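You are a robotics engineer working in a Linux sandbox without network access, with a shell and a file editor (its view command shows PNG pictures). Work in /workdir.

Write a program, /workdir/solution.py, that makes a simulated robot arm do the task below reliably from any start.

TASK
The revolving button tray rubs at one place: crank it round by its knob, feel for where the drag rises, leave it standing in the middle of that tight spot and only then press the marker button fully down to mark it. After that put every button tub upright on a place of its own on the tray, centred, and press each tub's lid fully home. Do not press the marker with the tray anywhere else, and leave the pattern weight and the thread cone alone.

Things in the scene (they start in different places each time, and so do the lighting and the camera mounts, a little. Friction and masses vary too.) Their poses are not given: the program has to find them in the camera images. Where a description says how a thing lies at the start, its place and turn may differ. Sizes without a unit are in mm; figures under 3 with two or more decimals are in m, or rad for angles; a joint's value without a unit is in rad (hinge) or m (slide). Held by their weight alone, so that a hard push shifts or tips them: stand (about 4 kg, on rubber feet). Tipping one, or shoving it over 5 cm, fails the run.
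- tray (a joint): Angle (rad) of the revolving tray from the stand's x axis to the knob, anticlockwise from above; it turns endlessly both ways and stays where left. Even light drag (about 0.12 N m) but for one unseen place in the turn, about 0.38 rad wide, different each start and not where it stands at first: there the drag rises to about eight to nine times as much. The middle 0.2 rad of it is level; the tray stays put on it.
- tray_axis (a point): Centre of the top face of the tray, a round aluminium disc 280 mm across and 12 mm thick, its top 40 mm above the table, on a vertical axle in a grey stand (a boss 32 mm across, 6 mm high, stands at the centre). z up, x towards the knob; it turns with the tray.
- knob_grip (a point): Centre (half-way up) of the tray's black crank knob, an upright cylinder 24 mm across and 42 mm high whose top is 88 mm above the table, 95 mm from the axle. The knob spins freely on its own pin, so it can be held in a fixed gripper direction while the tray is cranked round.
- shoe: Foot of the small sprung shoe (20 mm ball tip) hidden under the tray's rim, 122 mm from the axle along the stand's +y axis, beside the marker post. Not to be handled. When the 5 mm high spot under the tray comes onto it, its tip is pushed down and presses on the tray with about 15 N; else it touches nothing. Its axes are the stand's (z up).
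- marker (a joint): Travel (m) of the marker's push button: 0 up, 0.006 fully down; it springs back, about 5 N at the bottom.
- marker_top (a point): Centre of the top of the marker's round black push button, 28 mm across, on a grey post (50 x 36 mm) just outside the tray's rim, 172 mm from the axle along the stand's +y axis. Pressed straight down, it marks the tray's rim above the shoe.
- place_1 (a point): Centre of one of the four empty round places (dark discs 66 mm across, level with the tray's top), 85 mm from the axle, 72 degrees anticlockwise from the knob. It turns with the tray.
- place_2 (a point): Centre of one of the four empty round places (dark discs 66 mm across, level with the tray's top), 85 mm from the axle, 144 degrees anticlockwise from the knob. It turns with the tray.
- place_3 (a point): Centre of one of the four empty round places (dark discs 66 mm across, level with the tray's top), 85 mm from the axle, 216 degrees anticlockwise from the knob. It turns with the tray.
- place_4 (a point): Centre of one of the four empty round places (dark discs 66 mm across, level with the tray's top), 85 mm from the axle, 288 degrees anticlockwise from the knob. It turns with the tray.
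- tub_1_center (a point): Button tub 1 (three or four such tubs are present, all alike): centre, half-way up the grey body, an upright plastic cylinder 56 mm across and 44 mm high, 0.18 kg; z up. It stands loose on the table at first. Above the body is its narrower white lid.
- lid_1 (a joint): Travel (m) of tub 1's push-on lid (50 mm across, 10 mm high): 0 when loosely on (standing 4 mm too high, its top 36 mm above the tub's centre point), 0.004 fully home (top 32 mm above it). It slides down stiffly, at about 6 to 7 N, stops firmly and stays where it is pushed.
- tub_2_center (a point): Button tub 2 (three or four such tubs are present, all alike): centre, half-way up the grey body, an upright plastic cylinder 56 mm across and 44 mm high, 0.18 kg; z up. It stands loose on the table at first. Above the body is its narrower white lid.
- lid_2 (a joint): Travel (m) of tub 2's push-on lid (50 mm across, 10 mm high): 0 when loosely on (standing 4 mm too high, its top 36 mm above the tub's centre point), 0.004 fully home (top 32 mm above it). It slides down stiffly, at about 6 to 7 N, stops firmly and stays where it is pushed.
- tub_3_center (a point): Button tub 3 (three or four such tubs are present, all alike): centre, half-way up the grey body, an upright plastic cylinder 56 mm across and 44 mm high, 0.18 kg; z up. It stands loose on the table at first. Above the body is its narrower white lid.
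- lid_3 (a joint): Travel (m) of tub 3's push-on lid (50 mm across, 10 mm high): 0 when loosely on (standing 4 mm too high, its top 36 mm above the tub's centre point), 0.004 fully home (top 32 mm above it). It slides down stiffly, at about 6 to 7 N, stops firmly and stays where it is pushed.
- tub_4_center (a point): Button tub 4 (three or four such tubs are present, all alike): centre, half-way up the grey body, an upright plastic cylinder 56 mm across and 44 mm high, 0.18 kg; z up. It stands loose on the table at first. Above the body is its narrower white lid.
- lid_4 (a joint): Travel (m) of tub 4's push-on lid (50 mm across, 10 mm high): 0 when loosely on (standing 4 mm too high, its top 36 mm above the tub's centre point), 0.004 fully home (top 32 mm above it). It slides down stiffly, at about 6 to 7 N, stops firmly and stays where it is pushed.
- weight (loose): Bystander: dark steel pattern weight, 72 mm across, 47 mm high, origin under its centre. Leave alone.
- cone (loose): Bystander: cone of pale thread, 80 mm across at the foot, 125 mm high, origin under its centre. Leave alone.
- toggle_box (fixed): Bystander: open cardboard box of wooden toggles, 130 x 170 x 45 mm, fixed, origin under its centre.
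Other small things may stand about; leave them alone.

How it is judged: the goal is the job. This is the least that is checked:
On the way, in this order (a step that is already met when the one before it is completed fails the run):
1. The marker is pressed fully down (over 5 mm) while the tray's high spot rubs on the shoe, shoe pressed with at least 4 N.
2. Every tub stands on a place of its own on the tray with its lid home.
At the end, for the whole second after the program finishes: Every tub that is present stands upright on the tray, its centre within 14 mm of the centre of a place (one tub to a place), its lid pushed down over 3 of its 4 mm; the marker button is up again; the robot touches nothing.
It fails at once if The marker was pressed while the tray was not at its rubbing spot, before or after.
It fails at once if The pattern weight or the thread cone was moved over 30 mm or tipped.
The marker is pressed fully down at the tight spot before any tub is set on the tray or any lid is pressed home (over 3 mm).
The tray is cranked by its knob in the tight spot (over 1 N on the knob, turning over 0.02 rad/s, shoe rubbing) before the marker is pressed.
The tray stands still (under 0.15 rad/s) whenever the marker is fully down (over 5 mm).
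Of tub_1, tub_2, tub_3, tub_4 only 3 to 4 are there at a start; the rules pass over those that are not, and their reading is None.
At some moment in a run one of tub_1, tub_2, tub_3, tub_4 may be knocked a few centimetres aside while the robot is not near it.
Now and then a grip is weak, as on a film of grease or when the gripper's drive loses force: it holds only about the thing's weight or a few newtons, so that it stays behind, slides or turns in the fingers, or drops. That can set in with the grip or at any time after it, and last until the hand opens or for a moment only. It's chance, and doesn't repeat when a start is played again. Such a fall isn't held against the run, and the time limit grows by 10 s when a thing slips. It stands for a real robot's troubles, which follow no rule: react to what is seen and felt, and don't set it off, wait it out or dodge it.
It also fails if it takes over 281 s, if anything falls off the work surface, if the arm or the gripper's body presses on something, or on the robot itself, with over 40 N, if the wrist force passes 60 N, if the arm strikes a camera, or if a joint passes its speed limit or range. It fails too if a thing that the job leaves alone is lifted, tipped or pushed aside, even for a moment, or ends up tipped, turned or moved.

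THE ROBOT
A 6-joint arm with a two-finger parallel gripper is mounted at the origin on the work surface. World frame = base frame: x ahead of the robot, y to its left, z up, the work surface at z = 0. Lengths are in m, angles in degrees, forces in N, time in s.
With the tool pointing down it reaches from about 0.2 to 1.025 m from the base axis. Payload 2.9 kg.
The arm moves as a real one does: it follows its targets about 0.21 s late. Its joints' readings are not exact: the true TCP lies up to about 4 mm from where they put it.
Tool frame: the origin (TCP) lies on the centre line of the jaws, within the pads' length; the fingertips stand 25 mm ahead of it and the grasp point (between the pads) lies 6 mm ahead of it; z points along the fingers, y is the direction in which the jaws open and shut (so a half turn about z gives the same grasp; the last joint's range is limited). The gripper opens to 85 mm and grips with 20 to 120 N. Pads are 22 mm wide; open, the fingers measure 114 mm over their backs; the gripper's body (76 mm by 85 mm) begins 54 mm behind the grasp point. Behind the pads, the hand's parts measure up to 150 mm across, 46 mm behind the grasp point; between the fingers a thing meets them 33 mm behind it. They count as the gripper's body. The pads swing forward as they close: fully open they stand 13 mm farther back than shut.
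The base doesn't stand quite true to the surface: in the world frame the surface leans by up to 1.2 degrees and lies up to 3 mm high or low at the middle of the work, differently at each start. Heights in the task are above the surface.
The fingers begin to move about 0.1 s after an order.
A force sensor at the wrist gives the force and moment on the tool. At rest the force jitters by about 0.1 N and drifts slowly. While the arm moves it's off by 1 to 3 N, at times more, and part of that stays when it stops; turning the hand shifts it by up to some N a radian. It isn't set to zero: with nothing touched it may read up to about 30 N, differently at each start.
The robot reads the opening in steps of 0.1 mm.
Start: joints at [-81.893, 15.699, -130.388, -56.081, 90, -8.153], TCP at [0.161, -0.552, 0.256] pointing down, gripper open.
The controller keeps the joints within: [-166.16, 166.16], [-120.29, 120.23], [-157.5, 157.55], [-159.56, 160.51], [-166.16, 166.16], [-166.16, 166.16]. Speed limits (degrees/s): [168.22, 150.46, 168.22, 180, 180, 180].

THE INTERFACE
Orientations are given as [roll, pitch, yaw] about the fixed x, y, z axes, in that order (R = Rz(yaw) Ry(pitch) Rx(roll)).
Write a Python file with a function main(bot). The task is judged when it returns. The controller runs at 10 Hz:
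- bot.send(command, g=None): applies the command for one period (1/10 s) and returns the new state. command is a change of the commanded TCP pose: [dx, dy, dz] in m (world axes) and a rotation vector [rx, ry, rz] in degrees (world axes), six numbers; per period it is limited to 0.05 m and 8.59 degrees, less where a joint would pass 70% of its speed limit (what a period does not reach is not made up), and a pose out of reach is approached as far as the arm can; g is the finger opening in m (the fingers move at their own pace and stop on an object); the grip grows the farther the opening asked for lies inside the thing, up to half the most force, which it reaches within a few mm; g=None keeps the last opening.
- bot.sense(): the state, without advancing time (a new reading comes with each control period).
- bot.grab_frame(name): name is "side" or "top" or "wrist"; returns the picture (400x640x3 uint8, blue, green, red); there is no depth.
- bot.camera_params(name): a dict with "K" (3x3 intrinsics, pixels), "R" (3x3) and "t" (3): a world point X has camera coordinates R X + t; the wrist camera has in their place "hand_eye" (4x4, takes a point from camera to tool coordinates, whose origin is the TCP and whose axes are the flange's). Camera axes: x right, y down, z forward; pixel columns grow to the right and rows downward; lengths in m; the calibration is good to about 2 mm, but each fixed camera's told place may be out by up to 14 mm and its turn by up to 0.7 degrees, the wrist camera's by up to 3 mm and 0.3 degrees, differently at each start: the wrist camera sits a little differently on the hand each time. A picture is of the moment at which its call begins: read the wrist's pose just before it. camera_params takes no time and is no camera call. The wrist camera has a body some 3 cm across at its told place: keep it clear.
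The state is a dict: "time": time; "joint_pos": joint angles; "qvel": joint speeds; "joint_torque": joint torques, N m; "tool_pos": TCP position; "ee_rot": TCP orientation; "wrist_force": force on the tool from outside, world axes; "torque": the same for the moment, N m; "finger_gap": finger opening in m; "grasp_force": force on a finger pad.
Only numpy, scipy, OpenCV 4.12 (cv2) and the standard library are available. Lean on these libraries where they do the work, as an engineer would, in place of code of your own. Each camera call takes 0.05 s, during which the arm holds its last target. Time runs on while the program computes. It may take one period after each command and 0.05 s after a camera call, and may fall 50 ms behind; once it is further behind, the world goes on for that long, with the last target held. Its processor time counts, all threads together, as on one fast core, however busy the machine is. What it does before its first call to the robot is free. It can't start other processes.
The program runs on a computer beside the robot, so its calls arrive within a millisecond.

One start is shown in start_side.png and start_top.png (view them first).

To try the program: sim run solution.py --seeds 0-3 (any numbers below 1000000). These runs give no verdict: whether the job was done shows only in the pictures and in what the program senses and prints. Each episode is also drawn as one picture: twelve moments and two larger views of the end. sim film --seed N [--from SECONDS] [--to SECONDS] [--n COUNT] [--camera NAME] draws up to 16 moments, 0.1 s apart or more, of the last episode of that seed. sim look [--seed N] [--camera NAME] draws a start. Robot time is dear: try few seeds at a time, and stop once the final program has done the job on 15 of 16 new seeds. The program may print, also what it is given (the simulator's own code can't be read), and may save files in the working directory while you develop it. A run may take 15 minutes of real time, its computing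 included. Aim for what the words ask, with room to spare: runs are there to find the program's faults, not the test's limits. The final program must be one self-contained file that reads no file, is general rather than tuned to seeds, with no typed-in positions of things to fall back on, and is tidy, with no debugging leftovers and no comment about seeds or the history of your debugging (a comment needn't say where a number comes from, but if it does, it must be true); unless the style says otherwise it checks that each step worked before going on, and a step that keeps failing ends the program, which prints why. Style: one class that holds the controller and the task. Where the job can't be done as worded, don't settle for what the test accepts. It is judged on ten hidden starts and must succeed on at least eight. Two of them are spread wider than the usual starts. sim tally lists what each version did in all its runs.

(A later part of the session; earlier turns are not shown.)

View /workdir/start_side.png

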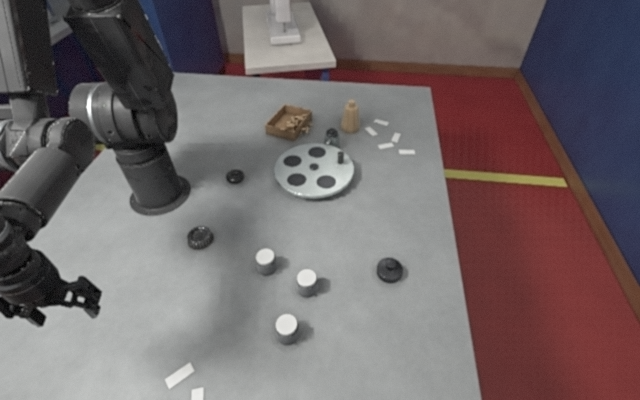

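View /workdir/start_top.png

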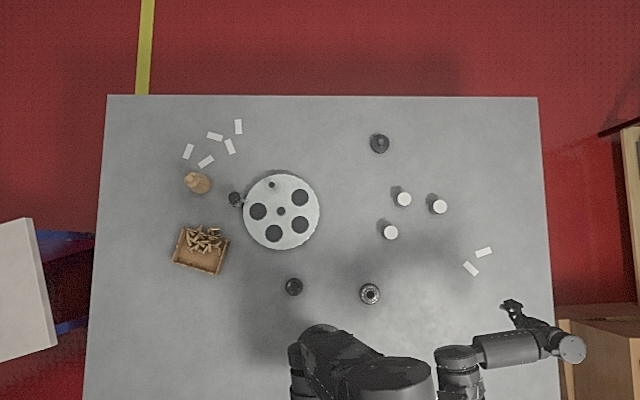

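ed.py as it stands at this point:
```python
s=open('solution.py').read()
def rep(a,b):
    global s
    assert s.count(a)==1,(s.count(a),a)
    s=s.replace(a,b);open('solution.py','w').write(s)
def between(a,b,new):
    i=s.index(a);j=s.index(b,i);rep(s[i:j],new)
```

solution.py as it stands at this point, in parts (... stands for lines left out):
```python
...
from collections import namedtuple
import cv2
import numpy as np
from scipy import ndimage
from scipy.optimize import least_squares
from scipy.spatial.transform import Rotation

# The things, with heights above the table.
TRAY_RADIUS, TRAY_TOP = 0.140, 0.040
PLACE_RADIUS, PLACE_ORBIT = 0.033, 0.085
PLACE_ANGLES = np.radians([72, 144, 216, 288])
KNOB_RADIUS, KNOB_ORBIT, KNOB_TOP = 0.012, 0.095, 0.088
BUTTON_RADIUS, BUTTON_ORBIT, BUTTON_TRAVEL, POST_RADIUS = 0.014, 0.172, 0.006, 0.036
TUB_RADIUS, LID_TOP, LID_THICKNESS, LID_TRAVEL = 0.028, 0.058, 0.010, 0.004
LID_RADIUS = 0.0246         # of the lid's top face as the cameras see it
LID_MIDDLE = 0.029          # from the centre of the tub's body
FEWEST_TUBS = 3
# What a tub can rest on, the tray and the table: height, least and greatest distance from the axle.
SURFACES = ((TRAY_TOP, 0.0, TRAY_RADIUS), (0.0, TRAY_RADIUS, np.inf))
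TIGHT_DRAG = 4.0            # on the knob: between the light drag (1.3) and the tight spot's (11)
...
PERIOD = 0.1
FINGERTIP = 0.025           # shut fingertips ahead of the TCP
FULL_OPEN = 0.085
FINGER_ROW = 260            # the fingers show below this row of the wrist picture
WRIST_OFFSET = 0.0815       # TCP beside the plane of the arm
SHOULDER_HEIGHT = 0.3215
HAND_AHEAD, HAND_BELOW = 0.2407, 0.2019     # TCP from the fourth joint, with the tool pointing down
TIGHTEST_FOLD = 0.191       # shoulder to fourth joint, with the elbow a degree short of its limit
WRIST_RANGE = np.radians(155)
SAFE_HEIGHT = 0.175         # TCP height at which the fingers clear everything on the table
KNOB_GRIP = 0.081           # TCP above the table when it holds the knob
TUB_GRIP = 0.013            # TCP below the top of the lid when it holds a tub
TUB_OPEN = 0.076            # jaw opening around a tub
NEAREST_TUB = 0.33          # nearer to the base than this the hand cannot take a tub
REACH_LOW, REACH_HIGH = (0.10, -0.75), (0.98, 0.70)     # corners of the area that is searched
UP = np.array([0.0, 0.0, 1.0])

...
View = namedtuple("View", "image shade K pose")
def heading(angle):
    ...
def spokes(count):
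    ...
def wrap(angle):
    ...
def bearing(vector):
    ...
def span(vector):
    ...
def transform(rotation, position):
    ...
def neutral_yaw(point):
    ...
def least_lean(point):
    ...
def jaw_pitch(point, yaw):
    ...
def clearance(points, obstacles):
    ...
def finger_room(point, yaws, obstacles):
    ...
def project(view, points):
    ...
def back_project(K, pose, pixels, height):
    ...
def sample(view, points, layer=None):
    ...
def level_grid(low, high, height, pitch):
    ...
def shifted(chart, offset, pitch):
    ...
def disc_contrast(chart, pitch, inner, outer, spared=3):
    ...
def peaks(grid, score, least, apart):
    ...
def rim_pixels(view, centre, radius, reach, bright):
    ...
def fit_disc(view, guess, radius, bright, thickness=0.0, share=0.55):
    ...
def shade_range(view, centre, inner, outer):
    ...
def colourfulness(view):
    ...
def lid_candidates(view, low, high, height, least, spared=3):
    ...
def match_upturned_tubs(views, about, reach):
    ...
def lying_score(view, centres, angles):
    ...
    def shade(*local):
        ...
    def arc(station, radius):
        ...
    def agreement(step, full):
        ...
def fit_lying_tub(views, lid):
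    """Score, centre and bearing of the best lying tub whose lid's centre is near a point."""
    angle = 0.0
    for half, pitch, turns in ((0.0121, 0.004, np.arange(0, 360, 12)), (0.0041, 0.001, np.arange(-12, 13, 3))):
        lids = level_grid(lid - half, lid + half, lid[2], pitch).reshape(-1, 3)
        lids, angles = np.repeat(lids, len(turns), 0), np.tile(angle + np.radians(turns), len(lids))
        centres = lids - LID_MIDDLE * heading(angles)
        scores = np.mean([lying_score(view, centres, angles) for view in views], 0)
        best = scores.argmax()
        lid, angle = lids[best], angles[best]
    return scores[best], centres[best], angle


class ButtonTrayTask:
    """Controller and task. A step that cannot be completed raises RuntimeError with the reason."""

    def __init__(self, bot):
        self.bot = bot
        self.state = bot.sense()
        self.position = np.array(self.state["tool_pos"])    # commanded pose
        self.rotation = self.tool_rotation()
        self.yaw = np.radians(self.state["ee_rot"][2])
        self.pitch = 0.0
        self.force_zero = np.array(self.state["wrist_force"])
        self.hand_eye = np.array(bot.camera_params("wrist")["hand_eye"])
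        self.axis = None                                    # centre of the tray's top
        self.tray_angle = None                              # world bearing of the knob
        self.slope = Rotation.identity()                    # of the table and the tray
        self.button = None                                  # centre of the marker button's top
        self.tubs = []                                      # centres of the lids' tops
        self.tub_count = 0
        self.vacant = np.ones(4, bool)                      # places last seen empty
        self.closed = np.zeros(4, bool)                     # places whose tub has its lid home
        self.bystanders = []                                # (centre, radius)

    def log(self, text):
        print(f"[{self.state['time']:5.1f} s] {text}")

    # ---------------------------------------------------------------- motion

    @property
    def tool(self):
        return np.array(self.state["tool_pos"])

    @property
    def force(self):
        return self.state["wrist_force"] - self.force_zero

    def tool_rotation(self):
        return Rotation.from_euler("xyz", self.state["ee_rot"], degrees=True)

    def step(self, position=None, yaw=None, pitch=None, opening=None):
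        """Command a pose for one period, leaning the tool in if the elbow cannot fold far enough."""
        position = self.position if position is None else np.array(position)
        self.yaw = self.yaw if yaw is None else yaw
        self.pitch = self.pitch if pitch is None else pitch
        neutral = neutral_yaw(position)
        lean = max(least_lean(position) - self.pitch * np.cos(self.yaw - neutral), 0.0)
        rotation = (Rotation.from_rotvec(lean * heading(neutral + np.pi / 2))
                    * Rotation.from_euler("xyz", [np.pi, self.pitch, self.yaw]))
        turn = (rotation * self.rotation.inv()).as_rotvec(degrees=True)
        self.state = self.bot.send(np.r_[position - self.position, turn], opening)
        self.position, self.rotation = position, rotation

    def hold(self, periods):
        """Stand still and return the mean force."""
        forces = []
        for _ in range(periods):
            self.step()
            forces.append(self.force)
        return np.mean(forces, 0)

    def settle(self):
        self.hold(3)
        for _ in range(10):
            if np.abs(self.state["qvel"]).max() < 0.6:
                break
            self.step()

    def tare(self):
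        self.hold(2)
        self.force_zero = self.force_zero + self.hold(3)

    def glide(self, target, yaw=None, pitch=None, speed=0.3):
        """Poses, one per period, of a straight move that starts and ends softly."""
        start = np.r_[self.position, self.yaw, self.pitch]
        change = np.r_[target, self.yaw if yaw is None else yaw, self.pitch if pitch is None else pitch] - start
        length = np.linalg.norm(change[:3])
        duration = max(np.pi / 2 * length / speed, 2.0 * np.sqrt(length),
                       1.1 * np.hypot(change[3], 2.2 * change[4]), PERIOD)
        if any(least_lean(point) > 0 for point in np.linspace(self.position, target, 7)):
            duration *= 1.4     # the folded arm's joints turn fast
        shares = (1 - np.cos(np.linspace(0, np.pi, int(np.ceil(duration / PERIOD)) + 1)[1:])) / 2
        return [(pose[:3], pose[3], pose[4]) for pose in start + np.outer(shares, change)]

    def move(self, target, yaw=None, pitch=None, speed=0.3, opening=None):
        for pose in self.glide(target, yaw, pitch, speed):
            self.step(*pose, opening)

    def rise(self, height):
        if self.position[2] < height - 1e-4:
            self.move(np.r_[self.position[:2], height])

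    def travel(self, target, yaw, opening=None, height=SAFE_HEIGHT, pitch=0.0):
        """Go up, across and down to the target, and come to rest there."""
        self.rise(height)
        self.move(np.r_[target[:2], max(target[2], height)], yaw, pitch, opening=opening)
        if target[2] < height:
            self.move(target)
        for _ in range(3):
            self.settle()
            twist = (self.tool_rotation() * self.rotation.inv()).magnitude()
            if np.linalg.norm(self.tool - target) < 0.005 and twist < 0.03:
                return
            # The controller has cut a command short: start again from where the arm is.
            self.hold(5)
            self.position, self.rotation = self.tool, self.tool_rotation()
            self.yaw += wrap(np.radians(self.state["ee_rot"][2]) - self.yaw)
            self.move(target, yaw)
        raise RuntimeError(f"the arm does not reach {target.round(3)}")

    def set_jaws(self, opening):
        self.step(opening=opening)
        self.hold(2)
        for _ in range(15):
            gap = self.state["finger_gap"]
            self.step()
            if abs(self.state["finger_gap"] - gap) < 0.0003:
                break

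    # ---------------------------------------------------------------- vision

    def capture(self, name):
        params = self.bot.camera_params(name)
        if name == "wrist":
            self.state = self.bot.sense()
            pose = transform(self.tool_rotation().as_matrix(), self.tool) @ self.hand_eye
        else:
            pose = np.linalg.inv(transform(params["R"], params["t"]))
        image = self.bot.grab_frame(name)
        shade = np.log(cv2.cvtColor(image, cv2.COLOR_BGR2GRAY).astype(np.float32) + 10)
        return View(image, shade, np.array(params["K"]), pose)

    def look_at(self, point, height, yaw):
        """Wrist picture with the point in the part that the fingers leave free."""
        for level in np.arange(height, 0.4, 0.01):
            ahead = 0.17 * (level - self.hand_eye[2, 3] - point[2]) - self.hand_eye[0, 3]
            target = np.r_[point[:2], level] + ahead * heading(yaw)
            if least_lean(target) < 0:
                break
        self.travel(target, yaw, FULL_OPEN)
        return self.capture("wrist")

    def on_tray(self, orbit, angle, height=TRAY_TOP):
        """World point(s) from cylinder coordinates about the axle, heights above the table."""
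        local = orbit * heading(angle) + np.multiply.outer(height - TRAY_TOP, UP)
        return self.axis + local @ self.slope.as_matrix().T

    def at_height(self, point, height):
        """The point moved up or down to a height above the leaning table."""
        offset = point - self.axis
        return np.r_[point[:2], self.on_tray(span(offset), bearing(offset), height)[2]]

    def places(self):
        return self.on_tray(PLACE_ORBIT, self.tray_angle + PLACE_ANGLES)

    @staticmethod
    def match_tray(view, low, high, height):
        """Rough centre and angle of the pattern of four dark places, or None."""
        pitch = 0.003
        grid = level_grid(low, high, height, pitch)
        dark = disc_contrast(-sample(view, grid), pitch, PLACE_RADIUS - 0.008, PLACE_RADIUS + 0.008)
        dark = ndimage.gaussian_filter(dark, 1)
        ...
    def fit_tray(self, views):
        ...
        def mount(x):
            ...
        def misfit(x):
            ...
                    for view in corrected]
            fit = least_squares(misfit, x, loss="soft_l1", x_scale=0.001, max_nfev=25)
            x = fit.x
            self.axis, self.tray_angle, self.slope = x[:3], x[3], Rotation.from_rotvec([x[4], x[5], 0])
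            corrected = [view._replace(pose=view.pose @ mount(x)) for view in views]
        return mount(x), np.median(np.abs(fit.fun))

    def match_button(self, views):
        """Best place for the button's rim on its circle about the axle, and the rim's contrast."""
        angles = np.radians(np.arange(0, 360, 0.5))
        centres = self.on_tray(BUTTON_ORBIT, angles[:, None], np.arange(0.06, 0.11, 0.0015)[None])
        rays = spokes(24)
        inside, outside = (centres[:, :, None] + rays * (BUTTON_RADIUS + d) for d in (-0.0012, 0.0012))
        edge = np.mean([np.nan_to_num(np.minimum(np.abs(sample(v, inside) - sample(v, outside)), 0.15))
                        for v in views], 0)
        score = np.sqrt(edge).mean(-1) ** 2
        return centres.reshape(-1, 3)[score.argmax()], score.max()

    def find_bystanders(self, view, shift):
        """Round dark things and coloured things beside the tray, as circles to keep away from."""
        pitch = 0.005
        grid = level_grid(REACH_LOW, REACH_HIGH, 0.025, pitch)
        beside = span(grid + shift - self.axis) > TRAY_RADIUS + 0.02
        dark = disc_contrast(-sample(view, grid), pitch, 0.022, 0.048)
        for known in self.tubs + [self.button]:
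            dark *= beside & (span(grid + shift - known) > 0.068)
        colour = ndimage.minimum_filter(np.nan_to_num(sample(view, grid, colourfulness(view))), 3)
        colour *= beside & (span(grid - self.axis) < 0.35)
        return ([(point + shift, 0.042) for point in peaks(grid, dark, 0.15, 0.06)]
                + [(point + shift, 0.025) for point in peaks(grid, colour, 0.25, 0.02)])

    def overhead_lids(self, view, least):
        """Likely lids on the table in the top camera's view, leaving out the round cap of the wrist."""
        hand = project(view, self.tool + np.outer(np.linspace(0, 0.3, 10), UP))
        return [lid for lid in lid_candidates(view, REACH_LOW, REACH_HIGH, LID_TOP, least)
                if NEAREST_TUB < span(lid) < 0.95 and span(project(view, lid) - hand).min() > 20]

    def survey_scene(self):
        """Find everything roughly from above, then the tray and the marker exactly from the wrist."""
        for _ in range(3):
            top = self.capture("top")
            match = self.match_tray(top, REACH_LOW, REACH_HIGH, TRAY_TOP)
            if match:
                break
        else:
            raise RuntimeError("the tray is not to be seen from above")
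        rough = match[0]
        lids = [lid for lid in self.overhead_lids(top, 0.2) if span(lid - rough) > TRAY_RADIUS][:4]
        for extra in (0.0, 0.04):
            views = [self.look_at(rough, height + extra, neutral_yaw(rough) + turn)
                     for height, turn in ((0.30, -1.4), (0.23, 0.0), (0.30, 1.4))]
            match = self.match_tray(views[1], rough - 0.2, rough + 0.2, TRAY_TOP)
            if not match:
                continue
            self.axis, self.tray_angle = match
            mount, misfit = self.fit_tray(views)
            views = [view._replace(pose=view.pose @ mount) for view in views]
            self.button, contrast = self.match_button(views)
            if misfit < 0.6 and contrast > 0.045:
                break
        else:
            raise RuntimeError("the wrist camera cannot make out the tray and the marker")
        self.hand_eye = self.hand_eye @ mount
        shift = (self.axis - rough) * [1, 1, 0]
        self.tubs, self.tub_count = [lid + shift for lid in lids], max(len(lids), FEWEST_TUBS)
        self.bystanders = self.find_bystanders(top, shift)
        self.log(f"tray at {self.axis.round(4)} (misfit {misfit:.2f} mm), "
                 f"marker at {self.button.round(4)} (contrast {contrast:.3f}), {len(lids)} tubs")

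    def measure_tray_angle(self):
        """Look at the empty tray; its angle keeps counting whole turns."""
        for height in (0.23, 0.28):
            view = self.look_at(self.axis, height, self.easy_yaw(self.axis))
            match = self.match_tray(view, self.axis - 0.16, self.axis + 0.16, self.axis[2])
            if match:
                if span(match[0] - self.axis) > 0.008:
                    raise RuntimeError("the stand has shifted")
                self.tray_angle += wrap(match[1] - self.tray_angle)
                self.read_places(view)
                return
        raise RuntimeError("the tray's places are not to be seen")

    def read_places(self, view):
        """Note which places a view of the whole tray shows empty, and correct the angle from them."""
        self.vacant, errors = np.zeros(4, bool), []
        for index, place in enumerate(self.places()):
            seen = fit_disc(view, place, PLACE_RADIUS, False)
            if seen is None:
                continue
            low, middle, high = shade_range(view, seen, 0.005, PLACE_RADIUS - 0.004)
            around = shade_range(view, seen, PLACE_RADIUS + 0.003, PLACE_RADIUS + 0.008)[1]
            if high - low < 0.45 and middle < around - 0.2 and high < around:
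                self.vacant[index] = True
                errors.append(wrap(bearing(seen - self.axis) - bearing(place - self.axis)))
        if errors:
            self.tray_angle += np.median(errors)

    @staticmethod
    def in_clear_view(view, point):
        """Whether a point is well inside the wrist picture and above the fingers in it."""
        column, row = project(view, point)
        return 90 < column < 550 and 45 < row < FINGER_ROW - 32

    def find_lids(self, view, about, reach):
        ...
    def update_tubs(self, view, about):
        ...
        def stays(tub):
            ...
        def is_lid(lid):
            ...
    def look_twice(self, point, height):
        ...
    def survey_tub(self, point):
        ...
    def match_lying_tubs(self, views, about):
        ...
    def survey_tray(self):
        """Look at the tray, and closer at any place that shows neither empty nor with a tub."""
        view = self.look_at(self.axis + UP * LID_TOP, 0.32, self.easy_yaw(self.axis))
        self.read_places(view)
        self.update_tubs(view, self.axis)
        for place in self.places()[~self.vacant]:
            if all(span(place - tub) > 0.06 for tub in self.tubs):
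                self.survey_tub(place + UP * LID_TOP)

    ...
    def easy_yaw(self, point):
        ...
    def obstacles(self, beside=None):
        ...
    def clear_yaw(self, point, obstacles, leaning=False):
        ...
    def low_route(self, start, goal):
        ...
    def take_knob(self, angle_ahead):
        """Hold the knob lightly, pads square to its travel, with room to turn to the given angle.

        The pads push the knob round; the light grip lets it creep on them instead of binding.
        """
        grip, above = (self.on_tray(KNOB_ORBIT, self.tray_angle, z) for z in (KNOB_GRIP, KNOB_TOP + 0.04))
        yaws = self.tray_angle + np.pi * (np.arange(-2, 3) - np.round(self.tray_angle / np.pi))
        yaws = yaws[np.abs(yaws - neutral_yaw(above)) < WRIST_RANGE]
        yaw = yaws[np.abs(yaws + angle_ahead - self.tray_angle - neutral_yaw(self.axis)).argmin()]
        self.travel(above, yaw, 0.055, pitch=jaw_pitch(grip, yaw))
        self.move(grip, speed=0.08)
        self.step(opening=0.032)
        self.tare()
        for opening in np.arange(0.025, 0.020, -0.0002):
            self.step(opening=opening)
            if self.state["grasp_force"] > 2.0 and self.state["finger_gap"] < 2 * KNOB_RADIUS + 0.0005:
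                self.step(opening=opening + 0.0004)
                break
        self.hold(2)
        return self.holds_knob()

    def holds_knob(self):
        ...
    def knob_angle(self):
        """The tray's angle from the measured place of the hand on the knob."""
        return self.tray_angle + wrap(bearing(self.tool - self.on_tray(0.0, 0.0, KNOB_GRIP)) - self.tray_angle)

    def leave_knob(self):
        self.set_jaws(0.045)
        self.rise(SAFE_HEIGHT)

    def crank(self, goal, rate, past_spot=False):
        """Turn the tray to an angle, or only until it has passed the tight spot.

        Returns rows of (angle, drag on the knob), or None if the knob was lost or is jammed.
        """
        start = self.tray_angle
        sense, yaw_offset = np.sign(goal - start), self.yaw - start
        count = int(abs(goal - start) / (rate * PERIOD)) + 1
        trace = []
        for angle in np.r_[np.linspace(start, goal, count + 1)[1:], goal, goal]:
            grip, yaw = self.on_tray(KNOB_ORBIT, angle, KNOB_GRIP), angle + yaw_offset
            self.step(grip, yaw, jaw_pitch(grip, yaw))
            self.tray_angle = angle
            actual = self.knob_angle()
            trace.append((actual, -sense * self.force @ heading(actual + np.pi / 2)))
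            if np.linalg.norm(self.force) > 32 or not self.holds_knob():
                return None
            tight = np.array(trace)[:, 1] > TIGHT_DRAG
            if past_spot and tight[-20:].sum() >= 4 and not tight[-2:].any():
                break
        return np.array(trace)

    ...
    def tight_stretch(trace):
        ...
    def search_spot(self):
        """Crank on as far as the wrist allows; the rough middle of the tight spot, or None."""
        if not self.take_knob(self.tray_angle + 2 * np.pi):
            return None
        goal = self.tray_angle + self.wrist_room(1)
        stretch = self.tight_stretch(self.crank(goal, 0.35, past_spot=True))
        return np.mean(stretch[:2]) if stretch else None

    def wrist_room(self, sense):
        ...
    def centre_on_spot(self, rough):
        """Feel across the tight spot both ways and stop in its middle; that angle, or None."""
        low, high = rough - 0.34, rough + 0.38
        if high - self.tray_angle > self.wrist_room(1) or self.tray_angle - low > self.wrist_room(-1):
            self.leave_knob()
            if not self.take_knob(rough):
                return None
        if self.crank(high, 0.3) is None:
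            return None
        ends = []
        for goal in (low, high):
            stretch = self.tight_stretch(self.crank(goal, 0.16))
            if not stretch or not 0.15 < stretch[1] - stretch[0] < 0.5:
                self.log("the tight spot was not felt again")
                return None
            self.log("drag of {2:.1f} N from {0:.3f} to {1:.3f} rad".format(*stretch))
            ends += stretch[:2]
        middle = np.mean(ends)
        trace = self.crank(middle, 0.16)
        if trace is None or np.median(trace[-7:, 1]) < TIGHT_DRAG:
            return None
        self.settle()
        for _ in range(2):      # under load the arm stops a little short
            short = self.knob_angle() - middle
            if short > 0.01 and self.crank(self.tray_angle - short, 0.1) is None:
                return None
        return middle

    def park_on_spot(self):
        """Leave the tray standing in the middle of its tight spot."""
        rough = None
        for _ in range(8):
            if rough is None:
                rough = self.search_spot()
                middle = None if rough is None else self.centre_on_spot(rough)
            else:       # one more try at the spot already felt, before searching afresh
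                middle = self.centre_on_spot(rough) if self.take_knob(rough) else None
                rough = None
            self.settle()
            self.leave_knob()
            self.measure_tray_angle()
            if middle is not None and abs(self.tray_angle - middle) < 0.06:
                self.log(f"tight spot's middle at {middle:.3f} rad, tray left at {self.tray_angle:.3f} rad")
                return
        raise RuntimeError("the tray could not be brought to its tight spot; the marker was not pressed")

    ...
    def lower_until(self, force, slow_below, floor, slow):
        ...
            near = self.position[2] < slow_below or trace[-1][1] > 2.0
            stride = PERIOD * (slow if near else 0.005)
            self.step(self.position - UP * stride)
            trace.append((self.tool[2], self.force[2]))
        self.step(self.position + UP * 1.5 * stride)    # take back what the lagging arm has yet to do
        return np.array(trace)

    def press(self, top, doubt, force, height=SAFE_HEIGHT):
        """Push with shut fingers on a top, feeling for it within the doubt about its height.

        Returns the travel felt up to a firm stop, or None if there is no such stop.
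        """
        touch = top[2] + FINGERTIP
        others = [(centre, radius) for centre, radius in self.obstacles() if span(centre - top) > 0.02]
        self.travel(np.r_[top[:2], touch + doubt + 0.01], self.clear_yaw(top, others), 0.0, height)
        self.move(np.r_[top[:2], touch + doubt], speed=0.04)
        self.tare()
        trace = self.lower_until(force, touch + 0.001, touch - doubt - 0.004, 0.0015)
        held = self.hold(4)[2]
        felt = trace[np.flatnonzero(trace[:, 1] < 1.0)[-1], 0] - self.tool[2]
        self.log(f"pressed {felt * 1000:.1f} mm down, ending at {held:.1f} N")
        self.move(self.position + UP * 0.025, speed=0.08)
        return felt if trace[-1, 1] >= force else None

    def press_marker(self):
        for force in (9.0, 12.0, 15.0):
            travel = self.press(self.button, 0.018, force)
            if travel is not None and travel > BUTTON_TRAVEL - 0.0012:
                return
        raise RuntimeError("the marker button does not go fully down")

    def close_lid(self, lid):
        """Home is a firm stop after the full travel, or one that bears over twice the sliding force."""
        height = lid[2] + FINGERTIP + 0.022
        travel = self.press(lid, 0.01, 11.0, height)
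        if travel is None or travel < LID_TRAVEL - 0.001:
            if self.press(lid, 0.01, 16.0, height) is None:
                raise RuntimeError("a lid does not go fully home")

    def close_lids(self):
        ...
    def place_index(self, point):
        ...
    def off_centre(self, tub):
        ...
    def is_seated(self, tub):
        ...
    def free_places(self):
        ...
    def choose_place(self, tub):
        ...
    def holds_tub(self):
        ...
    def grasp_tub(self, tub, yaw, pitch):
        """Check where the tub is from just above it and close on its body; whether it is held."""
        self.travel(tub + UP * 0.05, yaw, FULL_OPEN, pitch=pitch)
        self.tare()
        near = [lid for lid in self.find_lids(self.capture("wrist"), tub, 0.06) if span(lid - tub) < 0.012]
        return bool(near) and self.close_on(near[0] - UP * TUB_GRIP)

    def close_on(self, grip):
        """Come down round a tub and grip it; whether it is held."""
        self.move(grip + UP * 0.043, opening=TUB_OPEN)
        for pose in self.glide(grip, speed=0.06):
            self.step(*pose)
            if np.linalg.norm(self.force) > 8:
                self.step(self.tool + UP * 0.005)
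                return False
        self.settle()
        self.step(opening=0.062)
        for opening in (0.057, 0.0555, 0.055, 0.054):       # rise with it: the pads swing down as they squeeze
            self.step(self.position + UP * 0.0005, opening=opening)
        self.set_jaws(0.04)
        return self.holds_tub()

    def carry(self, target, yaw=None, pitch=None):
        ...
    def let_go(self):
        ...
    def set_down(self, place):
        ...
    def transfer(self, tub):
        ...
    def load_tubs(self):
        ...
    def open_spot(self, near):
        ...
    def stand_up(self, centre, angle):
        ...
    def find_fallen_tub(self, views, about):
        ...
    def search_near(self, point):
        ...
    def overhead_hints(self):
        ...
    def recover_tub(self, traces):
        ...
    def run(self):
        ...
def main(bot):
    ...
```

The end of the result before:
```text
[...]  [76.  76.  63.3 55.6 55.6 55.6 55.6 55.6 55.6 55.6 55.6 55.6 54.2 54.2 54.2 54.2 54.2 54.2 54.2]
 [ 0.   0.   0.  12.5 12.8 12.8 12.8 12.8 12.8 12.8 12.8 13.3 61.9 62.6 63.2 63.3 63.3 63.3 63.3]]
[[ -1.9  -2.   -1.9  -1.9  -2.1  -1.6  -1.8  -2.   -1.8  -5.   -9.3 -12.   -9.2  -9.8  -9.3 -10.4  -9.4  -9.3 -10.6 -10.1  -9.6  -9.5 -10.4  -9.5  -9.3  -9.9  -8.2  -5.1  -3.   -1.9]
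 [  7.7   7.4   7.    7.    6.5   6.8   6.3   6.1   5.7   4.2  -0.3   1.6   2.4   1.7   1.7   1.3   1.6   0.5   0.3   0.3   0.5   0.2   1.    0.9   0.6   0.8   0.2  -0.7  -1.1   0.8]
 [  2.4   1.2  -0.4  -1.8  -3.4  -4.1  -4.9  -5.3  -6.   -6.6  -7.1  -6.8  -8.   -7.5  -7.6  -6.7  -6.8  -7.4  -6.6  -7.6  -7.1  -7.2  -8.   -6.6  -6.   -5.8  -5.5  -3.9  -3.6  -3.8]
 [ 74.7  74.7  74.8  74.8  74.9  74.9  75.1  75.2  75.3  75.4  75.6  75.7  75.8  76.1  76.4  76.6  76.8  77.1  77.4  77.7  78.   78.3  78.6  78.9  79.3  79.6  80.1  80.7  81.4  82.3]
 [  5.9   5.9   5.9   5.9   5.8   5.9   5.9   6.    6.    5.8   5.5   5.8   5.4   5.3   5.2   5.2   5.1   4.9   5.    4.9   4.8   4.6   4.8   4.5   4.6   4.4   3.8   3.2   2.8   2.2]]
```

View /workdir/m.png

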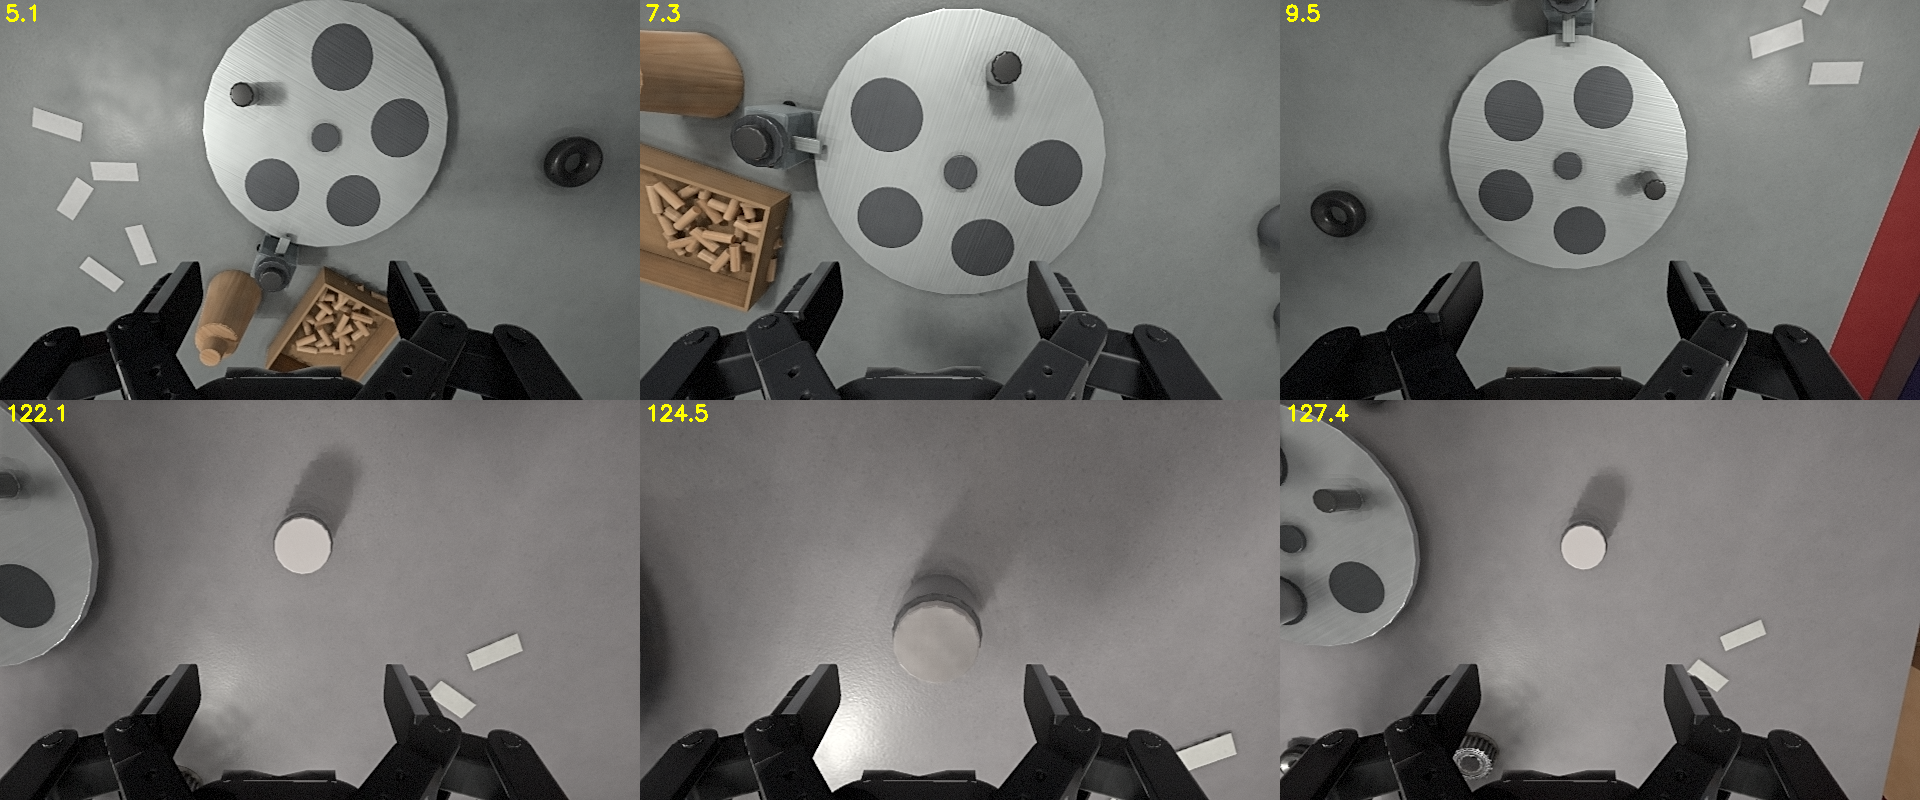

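```bash
cd /workdir; python3 - <<'E'
import ed
from ed import rep,between
between("        for opening in (0.057","        self.set_jaws(0.04)",'''        # The pads swing down as they squeeze: take the tub's weight lightly before gripping hard.
        self.set_jaws(2 * TUB_RADIUS - 0.0007)
        for _ in range(5):
            self.step(self.position + UP * 0.0013)
''')
between('''        near = [lid for lid in self.find_lids(self.capture''',"    def close_on",'''        view = self.capture("wrist")
        near = [lid for lid in self.find_lids(view, tub, 0.06) if span(lid - tub) < 0.012]
        if not near:        # in the hand's shadow only part of the rim may show
            inside, outside = (sample(view, tub + spokes(48) * (LID_RADIUS + d)) for d in (-0.003, 0.003))
            if np.mean(np.abs(inside - outside) > 0.06) < 0.4:
                return False
        return self.close_on((near[0] if near else tub) - UP * TUB_GRIP)

''')
rep("BUTTON_RADIUS, BUTTON_ORBIT, BUTTON_TRAVEL, POST_RADIUS = 0.014, 0.172, 0.006, 0.036","BUTTON_RADIUS, BUTTON_ORBIT, BUTTON_TOP, BUTTON_TRAVEL = 0.014, 0.172, 0.085, 0.006\nCOLLAR_RADIUS, COLLAR_TOP, POST_RADIUS = 0.0225, 0.074, 0.036     # round the button")
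between("    def match_button","    def find_bystanders",'''    def match_button(self, views):
        """Centre of the button's top, from its rim and its collar's on their circle about the axle; or None."""
        def rim_contrast(centres, radius):
            inside, outside = (centres[:, None] + spokes(24) * (radius + d) for d in (-0.0012, 0.0012))
            edges = [np.minimum(np.abs(sample(view, inside) - sample(view, outside)), 0.15) for view in views]
            return np.sqrt(np.nan_to_num(edges).mean(0)).mean(-1) ** 2

        angles = np.radians(np.arange(0, 360, 0.3))
        tops = np.vstack([self.on_tray(BUTTON_ORBIT + d, angles, BUTTON_TOP) for d in np.linspace(-0.005, 0.005, 11)])
        score = (rim_contrast(tops, BUTTON_RADIUS)
                 + rim_contrast(tops - UP * (BUTTON_TOP - COLLAR_TOP), COLLAR_RADIUS)) / 2
        return tops[score.argmax()] if score.max() > 0.04 else None

''')
between("    def survey_scene","    def read_places",'''    def measure_button(self):
        """Look straight down at the marker; whether its button shows."""
        yaw = neutral_yaw(self.button)
        for angle in (np.clip(self.yaw, yaw - 1.4, yaw + 1.4), yaw):
            button = self.match_button([self.look_at(self.button, 0.2, angle)])
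            if button is not None and span(button - self.button) < 0.09:
                self.button = button
                return True
        return False

    def locate_stand(self, rough):
        """Measure the tray, the marker and the wrist camera's mount from three sides."""
        for extra in (0.0, 0.06):
            views = [self.look_at(rough, height + extra, neutral_yaw(rough) + turn)
                     for height, turn in ((0.33, -1.3), (0.23, 0.0), (0.33, 1.3))]
            match = self.match_tray(views[1], rough - 0.2, rough + 0.2, TRAY_TOP)
            if not match:
                continue
            self.axis = match[0]
            self.tray_angle += wrap(match[1] - self.tray_angle)
            mount, misfit = self.fit_tray(views)
            if misfit > 0.6:
                continue
            self.hand_eye = self.hand_eye @ mount
            self.button = self.match_button([view._replace(pose=view.pose @ mount) for view in views])
            if self.button is not None and self.measure_button():
                self.log(f"tray at {self.axis.round(3)}, marker at {self.button.round(3)}")
                return
        raise RuntimeError("the wrist camera cannot make out the tray and the marker")

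    def survey_scene(self):
        """Find everything roughly from above, then the tray and the marker exactly from the wrist."""
        for _ in range(3):
            top = self.capture("top")
            match = self.match_tray(top, REACH_LOW, REACH_HIGH, TRAY_TOP)
            if match:
                break
        else:
            raise RuntimeError("the tray is not to be seen from above")
        rough = match[0]
        lids = [lid for lid in self.overhead_lids(top, 0.2) if span(lid - rough) > TRAY_RADIUS][:4]
        self.locate_stand(rough)
        shift = (self.axis - rough) * [1, 1, 0]
        self.tubs, self.tub_count = [lid + shift for lid in lids], max(len(lids), FEWEST_TUBS)
        self.bystanders = self.find_bystanders(top, shift)
        self.log(f"{len(lids)} tubs seen")

    def measure_tray_angle(self):
        """Look at the empty tray; whether it shows where it stood. Its angle keeps counting whole turns."""
        view = self.look_at(self.axis, 0.23, self.easy_yaw(self.axis))
        match = self.match_tray(view, self.axis - 0.16, self.axis + 0.16, self.axis[2])
        if not match or span(match[0] - self.axis) > 0.006:
            return False
        self.tray_angle += wrap(match[1] - self.tray_angle)
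        self.read_places(view)
        return True

''')
rep("self.tray_angle = None ","self.tray_angle = 0.0  ")
rep("KNOB_GRIP = 0.081           # TCP above the table when it holds the knob","KNOB_GRIP = 0.090           # TCP above the table when it takes the knob\nKNOB_SINK = 0.011           # how far the pads may then creep down it")
rep("        self.button = None  ","        self.sink = 0.0                                     # of the hand on the knob\n        self.button = None  ")
rep("        self.move(grip, speed=0.08)\n","        self.move(grip, speed=0.08)\n        self.sink = 0.0\n")
between("    def crank(","    @staticmethod\n    def tight_stretch",'''    def crank(self, goal, rate, spot=None):
        """Turn the tray to an angle or, with the spot's angle unknown, until it has passed the spot.

        In the spot the pads creep down the knob, so that their friction holds the stand on its feet.
        Returns rows of (angle, drag on the knob), or None if the knob is lost or the stand turns too.
        """
        start = self.tray_angle
        sense, yaw_offset = np.sign(goal - start), self.yaw - start
        count = int(abs(goal - start) / (rate * PERIOD)) + 1
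        trace, tight, last_light = [], [False], start
        for angle in np.r_[np.linspace(start, goal, count + 1)[1:], goal, goal]:
            if not (tight[-1] or spot is not None and -0.26 < sense * (angle - spot) < 0):
                self.sink = max(self.sink - 0.001, 0.0)
            elif self.force[2] < 4.0:
                self.sink = min(self.sink + 0.0005, KNOB_SINK)
            grip, yaw = self.on_tray(KNOB_ORBIT, angle, KNOB_GRIP - self.sink), angle + yaw_offset
            self.step(grip, yaw, jaw_pitch(grip, yaw))
            self.tray_angle = angle
            actual = self.knob_angle()
            trace.append((actual, -sense * self.force @ heading(actual + np.pi / 2)))
            tight.append(trace[-1][1] > TIGHT_DRAG)
            last_light = last_light if tight[-1] else actual
            if np.linalg.norm(self.force) > 35 or not self.holds_knob() or abs(actual - last_light) > 0.48:
                self.log("cranking broken off: the knob is lost or the tray does not turn as it should")
                return None
            if spot is None and sum(tight[-20:]) >= 4 and not any(tight[-2:]):
                break
        return np.array(trace)

''')
rep("0.35, past_spot=True)","0.35)");rep("self.crank(high, 0.3)","self.crank(high, 0.3, rough)");rep("self.crank(goal, 0.16)","self.crank(goal, 0.16, rough)")
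rep("self.crank(middle, 0.16)","self.crank(middle, 0.16, middle)");rep("short, 0.1)","short, 0.1, middle)")
rep("stretch[1] - stretch[0] < 0.5","stretch[1] - stretch[0] < 0.39")
between("        rough = None\n        for _ in range(8)",'        raise RuntimeError("the tray could not','''        rough, misses = None, 0
        for _ in range(8):
            stand_angle = bearing(self.button - self.axis)
            if rough is None:
                rough = self.search_spot()
                held = rough is not None
            else:
                held = self.take_knob(rough)
            middle = self.centre_on_spot(rough) if held else None
            self.settle()
            self.leave_knob()
            if not (self.measure_tray_angle() and (rough is None or self.measure_button())):
                self.log("the stand is not where it was")
                self.locate_stand(self.axis)
            if rough is None:
                continue
            turned = wrap(bearing(self.button - self.axis) - stand_angle)
            if middle is not None:
                self.log(f"tight spot's middle at {middle:.3f} rad, tray left at {self.tray_angle:.3f} rad, "
                         f"stand turned by {turned:.3f} rad")
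                if abs(self.tray_angle - middle) < 0.06 and abs(turned) < 0.035:
                    return
            misses += 1     # the spot already felt gets a second try before the search starts afresh
            rough = rough + turned if misses % 2 else None
''')
rep("self.press(self.button, 0.018, force)","self.press(self.button, force)");rep("lid, 0.01, 11.0","lid, 11.0");rep("lid, 0.01, 16.0","lid, 16.0")
between("    def press(self","        touch = top[2]",'''    def press(self, top, force, height=SAFE_HEIGHT):
        """Push on a top with shut fingers; the travel felt up to a firm stop, or None if there is none."""
''')
rep("touch + doubt + 0.01]","touch + 0.022]");rep("touch + doubt]","touch + 0.011]");rep("touch - doubt - 0.004","touch - 0.017")
# the empty tray needs no proof of vacancy
rep("        self.read_places(view)\n        return True","        self.read_places(view)\n        return True")
rep('''"""Note which places a view of the whole tray shows empty, and correct the angle from them."""
        self.vacant, errors''','''"""Which places a view of the whole tray shows empty. Corrects the tray's angle from them."""
        vacant, errors''')
rep("self.vacant[index] = True","vacant[index] = True");rep("np.median(errors)\n","np.median(errors)\n        return vacant\n")
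rep("        self.read_places(view)\n        self.update_tubs","        self.vacant = self.read_places(view)\n        self.update_tubs")
E
cat > off7.py <<'E'
src=open('solution.py').read().replace("        return tops[score.argmax()] if","        print('%.3f vs %.3f'%(score.max(),score[span(tops-tops[score.argmax()])>.012].max()),end=' ')\n        return tops[score.argmax()] if")
exec(src)
import pickle,glob
from scipy import ndimage
np.set_printoptions(precision=4,suppress=True,linewidth=200)
for f in sorted(glob.glob('d/r_*')):
    L,c,EV=pickle.load(open(f,'rb'));V=[View(im,np.log(cv2.cvtColor(im,cv2.COLOR_BGR2GRAY).astype('f4')+10),K,P) for t,n,im,K,P in EV[1:4]]
    s=object.__new__(ButtonTrayTask);s.slope=Rotation.identity();s.axis,s.tray_angle=s.match_tray(V[1],c-.2,c+.2,.04);M,e=s.fit_tray(V)
    b=s.match_button([v._replace(pose=v.pose@M) for v in V]);S=L[(L[:,10]<.003)&(L[:,9]>8)]
    print(f,b,(S[0,4:7]-b-[0,0,.019]) if len(S) else '')
E
python3 off7.py; cat solution.py dbg_tail.py > dbg.py; sim run dbg.py --seeds 103,105,106,107 | grep -v -E 'low_route|drawn|grasp_tub.*True|take_knob'
```

```text
0.095 vs 0.049 d/r_12237.pk [0.5813 0.1763 0.0812] [-0.0003 -0.0014  0.0041]
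0.083 vs 0.072 d/r_1252.pk [0.4853 0.2294 0.0795] [ 0.0004 -0.0002  0.0032]
0.093 vs 0.054 d/r_14631.pk [0.4385 0.2488 0.0859] [ 0.0019 -0.0005  0.0043]
0.088 vs 0.057 d/r_17615.pk [0.6297 0.3252 0.0835] [0.0015 0.001  0.0051]
0.091 vs 0.047 d/r_18742.pk [0.5789 0.2037 0.0869] [ 0.0003 -0.0015  0.0013]
0.086 vs 0.051 d/r_20857.pk [0.5265 0.2097 0.0841] [-0.0006 -0.0014  0.0015]
0.091 vs 0.058 d/r_2353.pk [0.6338 0.2915 0.0912] [-0.0025 -0.001   0.003 ]
0.078 vs 0.048 d/r_25615.pk [0.6199 0.1974 0.0889] [-0.0005 -0.0021  0.0014]
0.088 vs 0.062 d/r_25689.pk [0.5702 0.2823 0.0877] [ 0.0019 -0.0016  0.0014]
0.096 vs 0.055 d/r_26259.pk [0.493  0.2594 0.0851] [ 0.0004 -0.0013  0.0024]
0.114 vs 0.062 d/r_27743.pk [0.5135 0.0957 0.0816] [ 0.0006 -0.0013  0.0034]
0.109 vs 0.061 d/r_34402.pk [0.519  0.1839 0.0787] [-0.002   0.0023  0.0048]
0.122 vs 0.069 d/r_35812.pk [0.5005 0.215  0.086 ] [ 0.0011 -0.0009  0.0024]
0.087 vs 0.069 d/r_36198.pk [0.5241 0.3725 0.088 ] 
0.108 vs 0.066 d/r_38511.pk [0.5235 0.2573 0.0872] [-0.0003  0.0026  0.0016]
0.090 vs 0.059 d/r_5538.pk [0.5213 0.2473 0.084 ] [ 0.0005 -0.0003  0.0018]
0.091 vs 0.056 d/r_613.pk [0.595  0.3242 0.0906] [ 0.0002 -0.0013  0.0036]
0.098 vs 0.056 d/r_6876.pk [0.6433 0.2416 0.0869] [0.0013 0.0024 0.0037]
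0.088 vs 0.050 d/r_7222.pk [0.5944 0.3154 0.0869] [0.0023 0.002  0.0005]
seed 103: ran (179.36 s, 1.16 s of it while the program computed)
  peaks (forces smoothed over 0.04 s; joint_speed as a share of its limit): {'wrist_N': 18.46, 'joint_speed': 0.45}
  printed:
    [ 10.4 s] tray at [ 0.576 -0.066  0.036], marker at [0.514 0.095 0.082]
    [ 10.4 s] 4 tubs seen
    [ 30.7 s]    search_spot  -> 5.032658057465583 gap 0.0240 gf 1.3
    [ 35.9 s] drag of 8.7 N from 4.904 to 5.209 rad
    [ 40.6 s] drag of 8.9 N from 4.882 to 5.182 rad
    [ 48.4 s] tight spot's middle at 5.044 rad, tray left at 5.028 rad, stand turned by 0.005 rad
    [ 56.6 s] pressed 6.6 mm down, ending at 12.6 N
    [ 79.5 s] tub set down; those on the tray are 2.3 mm off centre
    [100.8 s] tub set down; those on the tray are 1.2, 2.4 mm off centre
    [121.9 s] tub set down; those on the tray are 0.4, 1.3, 1.6 mm off centre
    [142.4 s] tub set down; those on the tray are 1.2, 0.8, 1.6, 1.4 mm off centre
    [150.5 s] pressed 4.5 mm down, ending at 13.6 N
    [158.7 s] pressed 4.1 mm down, ending at 13.8 N
    [167.4 s] pressed 4.2 mm down, ending at 14.7 N
    [175.4 s] pressed 4.3 mm down, ending at 14.3 N
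    [177.9 s] done: tight spot marked, 4 tubs centred on their places, lids home
    d/r_27743.pk
seed 105: ran (168.44 s, 0.99 s of it while the program computed)
  peaks (forces smoothed over 0.04 s; joint_speed as a share of its limit): {'wrist_N': 19.47, 'joint_speed': 0.47}
  printed:
    [ 13.5 s] tray at [0.533 0.2   0.043], marker at [0.524 0.372 0.088]
    [ 13.5 s] 3 tubs seen
    [ 26.8 s]    search_spot  -> None gap 0.0240 gf 0.7
    [ 41.6 s]    search_spot  -> 4.310964084509354 gap 0.0240 gf 0.7
    [ 46.7 s] drag of 8.3 N from 4.205 to 4.493 rad
    [ 51.4 s] drag of 7.3 N from 4.165 to 4.470 rad
    [ 58.6 s] tight spot's middle at 4.333 rad, tray left at 4.329 rad, stand turned by 0.000 rad
    [ 67.9 s] pressed 6.7 mm down, ending at 13.7 N
    [ 92.1 s] tub set down; those on the tray are 0.3 mm off centre
    [115.7 s] tub set down; those on the tray are 0.8, 0.3 mm off centre
    [137.9 s] tub set down; those on the tray are 1.0, 0.8, 0.3 mm off centre
    [146.7 s] pressed 3.4 mm down, ending at 13.4 N
    [155.6 s] pressed 3.9 mm down, ending at 14.7 N
    [164.6 s] pressed 3.8 mm down, ending at 15.2 N
    [167.0 s] done: tight spot marked, 3 tubs centred on their places, lids home
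    d/r_36198.pk
seed 106: ran (156.37 s, 0.92 s of it while the program computed)
  peaks (forces smoothed over 0.04 s; joint_speed as a share of its limit): {'wrist_N': 18.57, 'joint_speed': 0.44}
  printed:
    [ 10.9 s] tray at [0.621 0.024 0.041], marker at [0.619 0.195 0.089]
    [ 10.9 s] 3 tubs seen
    [ 30.5 s]    search_spot  -> 4.551303618700481 gap 0.0240 gf 1.1
    [ 35.8 s] drag of 8.2 N from 4.434 to 4.715 rad
    [ 40.5 s] drag of 8.7 N from 4.389 to 4.688 rad
    [ 47.9 s] tight spot's middle at 4.556 rad, tray left at 4.535 rad, stand turned by 0.005 rad
    [ 57.1 s] pressed 6.4 mm down, ending at 12.7 N
    [ 80.4 s] tub set down; those on the tray are 0.6 mm off centre
    [103.2 s] tub set down; those on the tray are 0.8, 1.0 mm off centre
    [124.8 s] tub set down; those on the tray are 0.8, 1.0, 3.6 mm off centre
    [134.1 s] pressed 4.0 mm down, ending at 14.5 N
    [143.4 s] pressed 3.4 mm down, ending at 13.8 N
    [152.6 s] pressed 4.1 mm down, ending at 14.7 N
    [155.0 s] done: tight spot marked, 3 tubs centred on their places, lids home
    d/r_25615.pk
seed 107: ran (205.37 s, 1.82 s of it while the program computed)
  peaks (forces smoothed over 0.04 s; joint_speed as a share of its limit): {'wrist_N': 22.26, 'joint_speed': 0.47}
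  printed:
    [ 10.9 s] tray at [0.495 0.107 0.038], marker at [0.45  0.274 0.083]
    [ 10.9 s] 4 tubs seen
    [ 22.8 s]    search_spot  -> None gap 0.0240 gf 0.9
    [ 40.4 s]    search_spot  -> 5.018909629282771 gap 0.0240 gf 0.7
    [ 45.6 s] drag of 7.7 N from 4.915 to 5.199 rad
    [ 50.3 s] drag of 8.4 N from 4.868 to 5.165 rad
    [ 59.7 s] the stand is not where it was
    [ 68.8 s] tray at [0.495 0.107 0.038], marker at [0.45  0.274 0.082]
    [ 68.8 s] tight spot's middle at 5.037 rad, tray left at 5.058 rad, stand turned by -0.000 rad
    [ 76.4 s] pressed 6.4 mm down, ending at 14.6 N
    [ 99.3 s] tub set down; those on the tray are 0.7 mm off centre
    [121.0 s] tub set down; those on the tray are 0.9, 1.7 mm off centre
    [142.4 s] tub set down; those on the tray are 0.9, 1.5, 1.6 mm off centre
    [169.8 s] tub set down; those on the tray are 2.2, 1.5, 1.5, 0.2 mm off centre
    [177.6 s] pressed 4.1 mm down, ending at 15.2 N
    [185.1 s] pressed 4.1 mm down, ending at 14.0 N
    [193.7 s] pressed 3.6 mm down, ending at 17.1 N
    [201.3 s] pressed 3.9 mm down, ending at 13.2 N
    [204.0 s] done: tight spot marked, 4 tubs centred on their places, lids home
    d/r_17941.pk
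4 run
```

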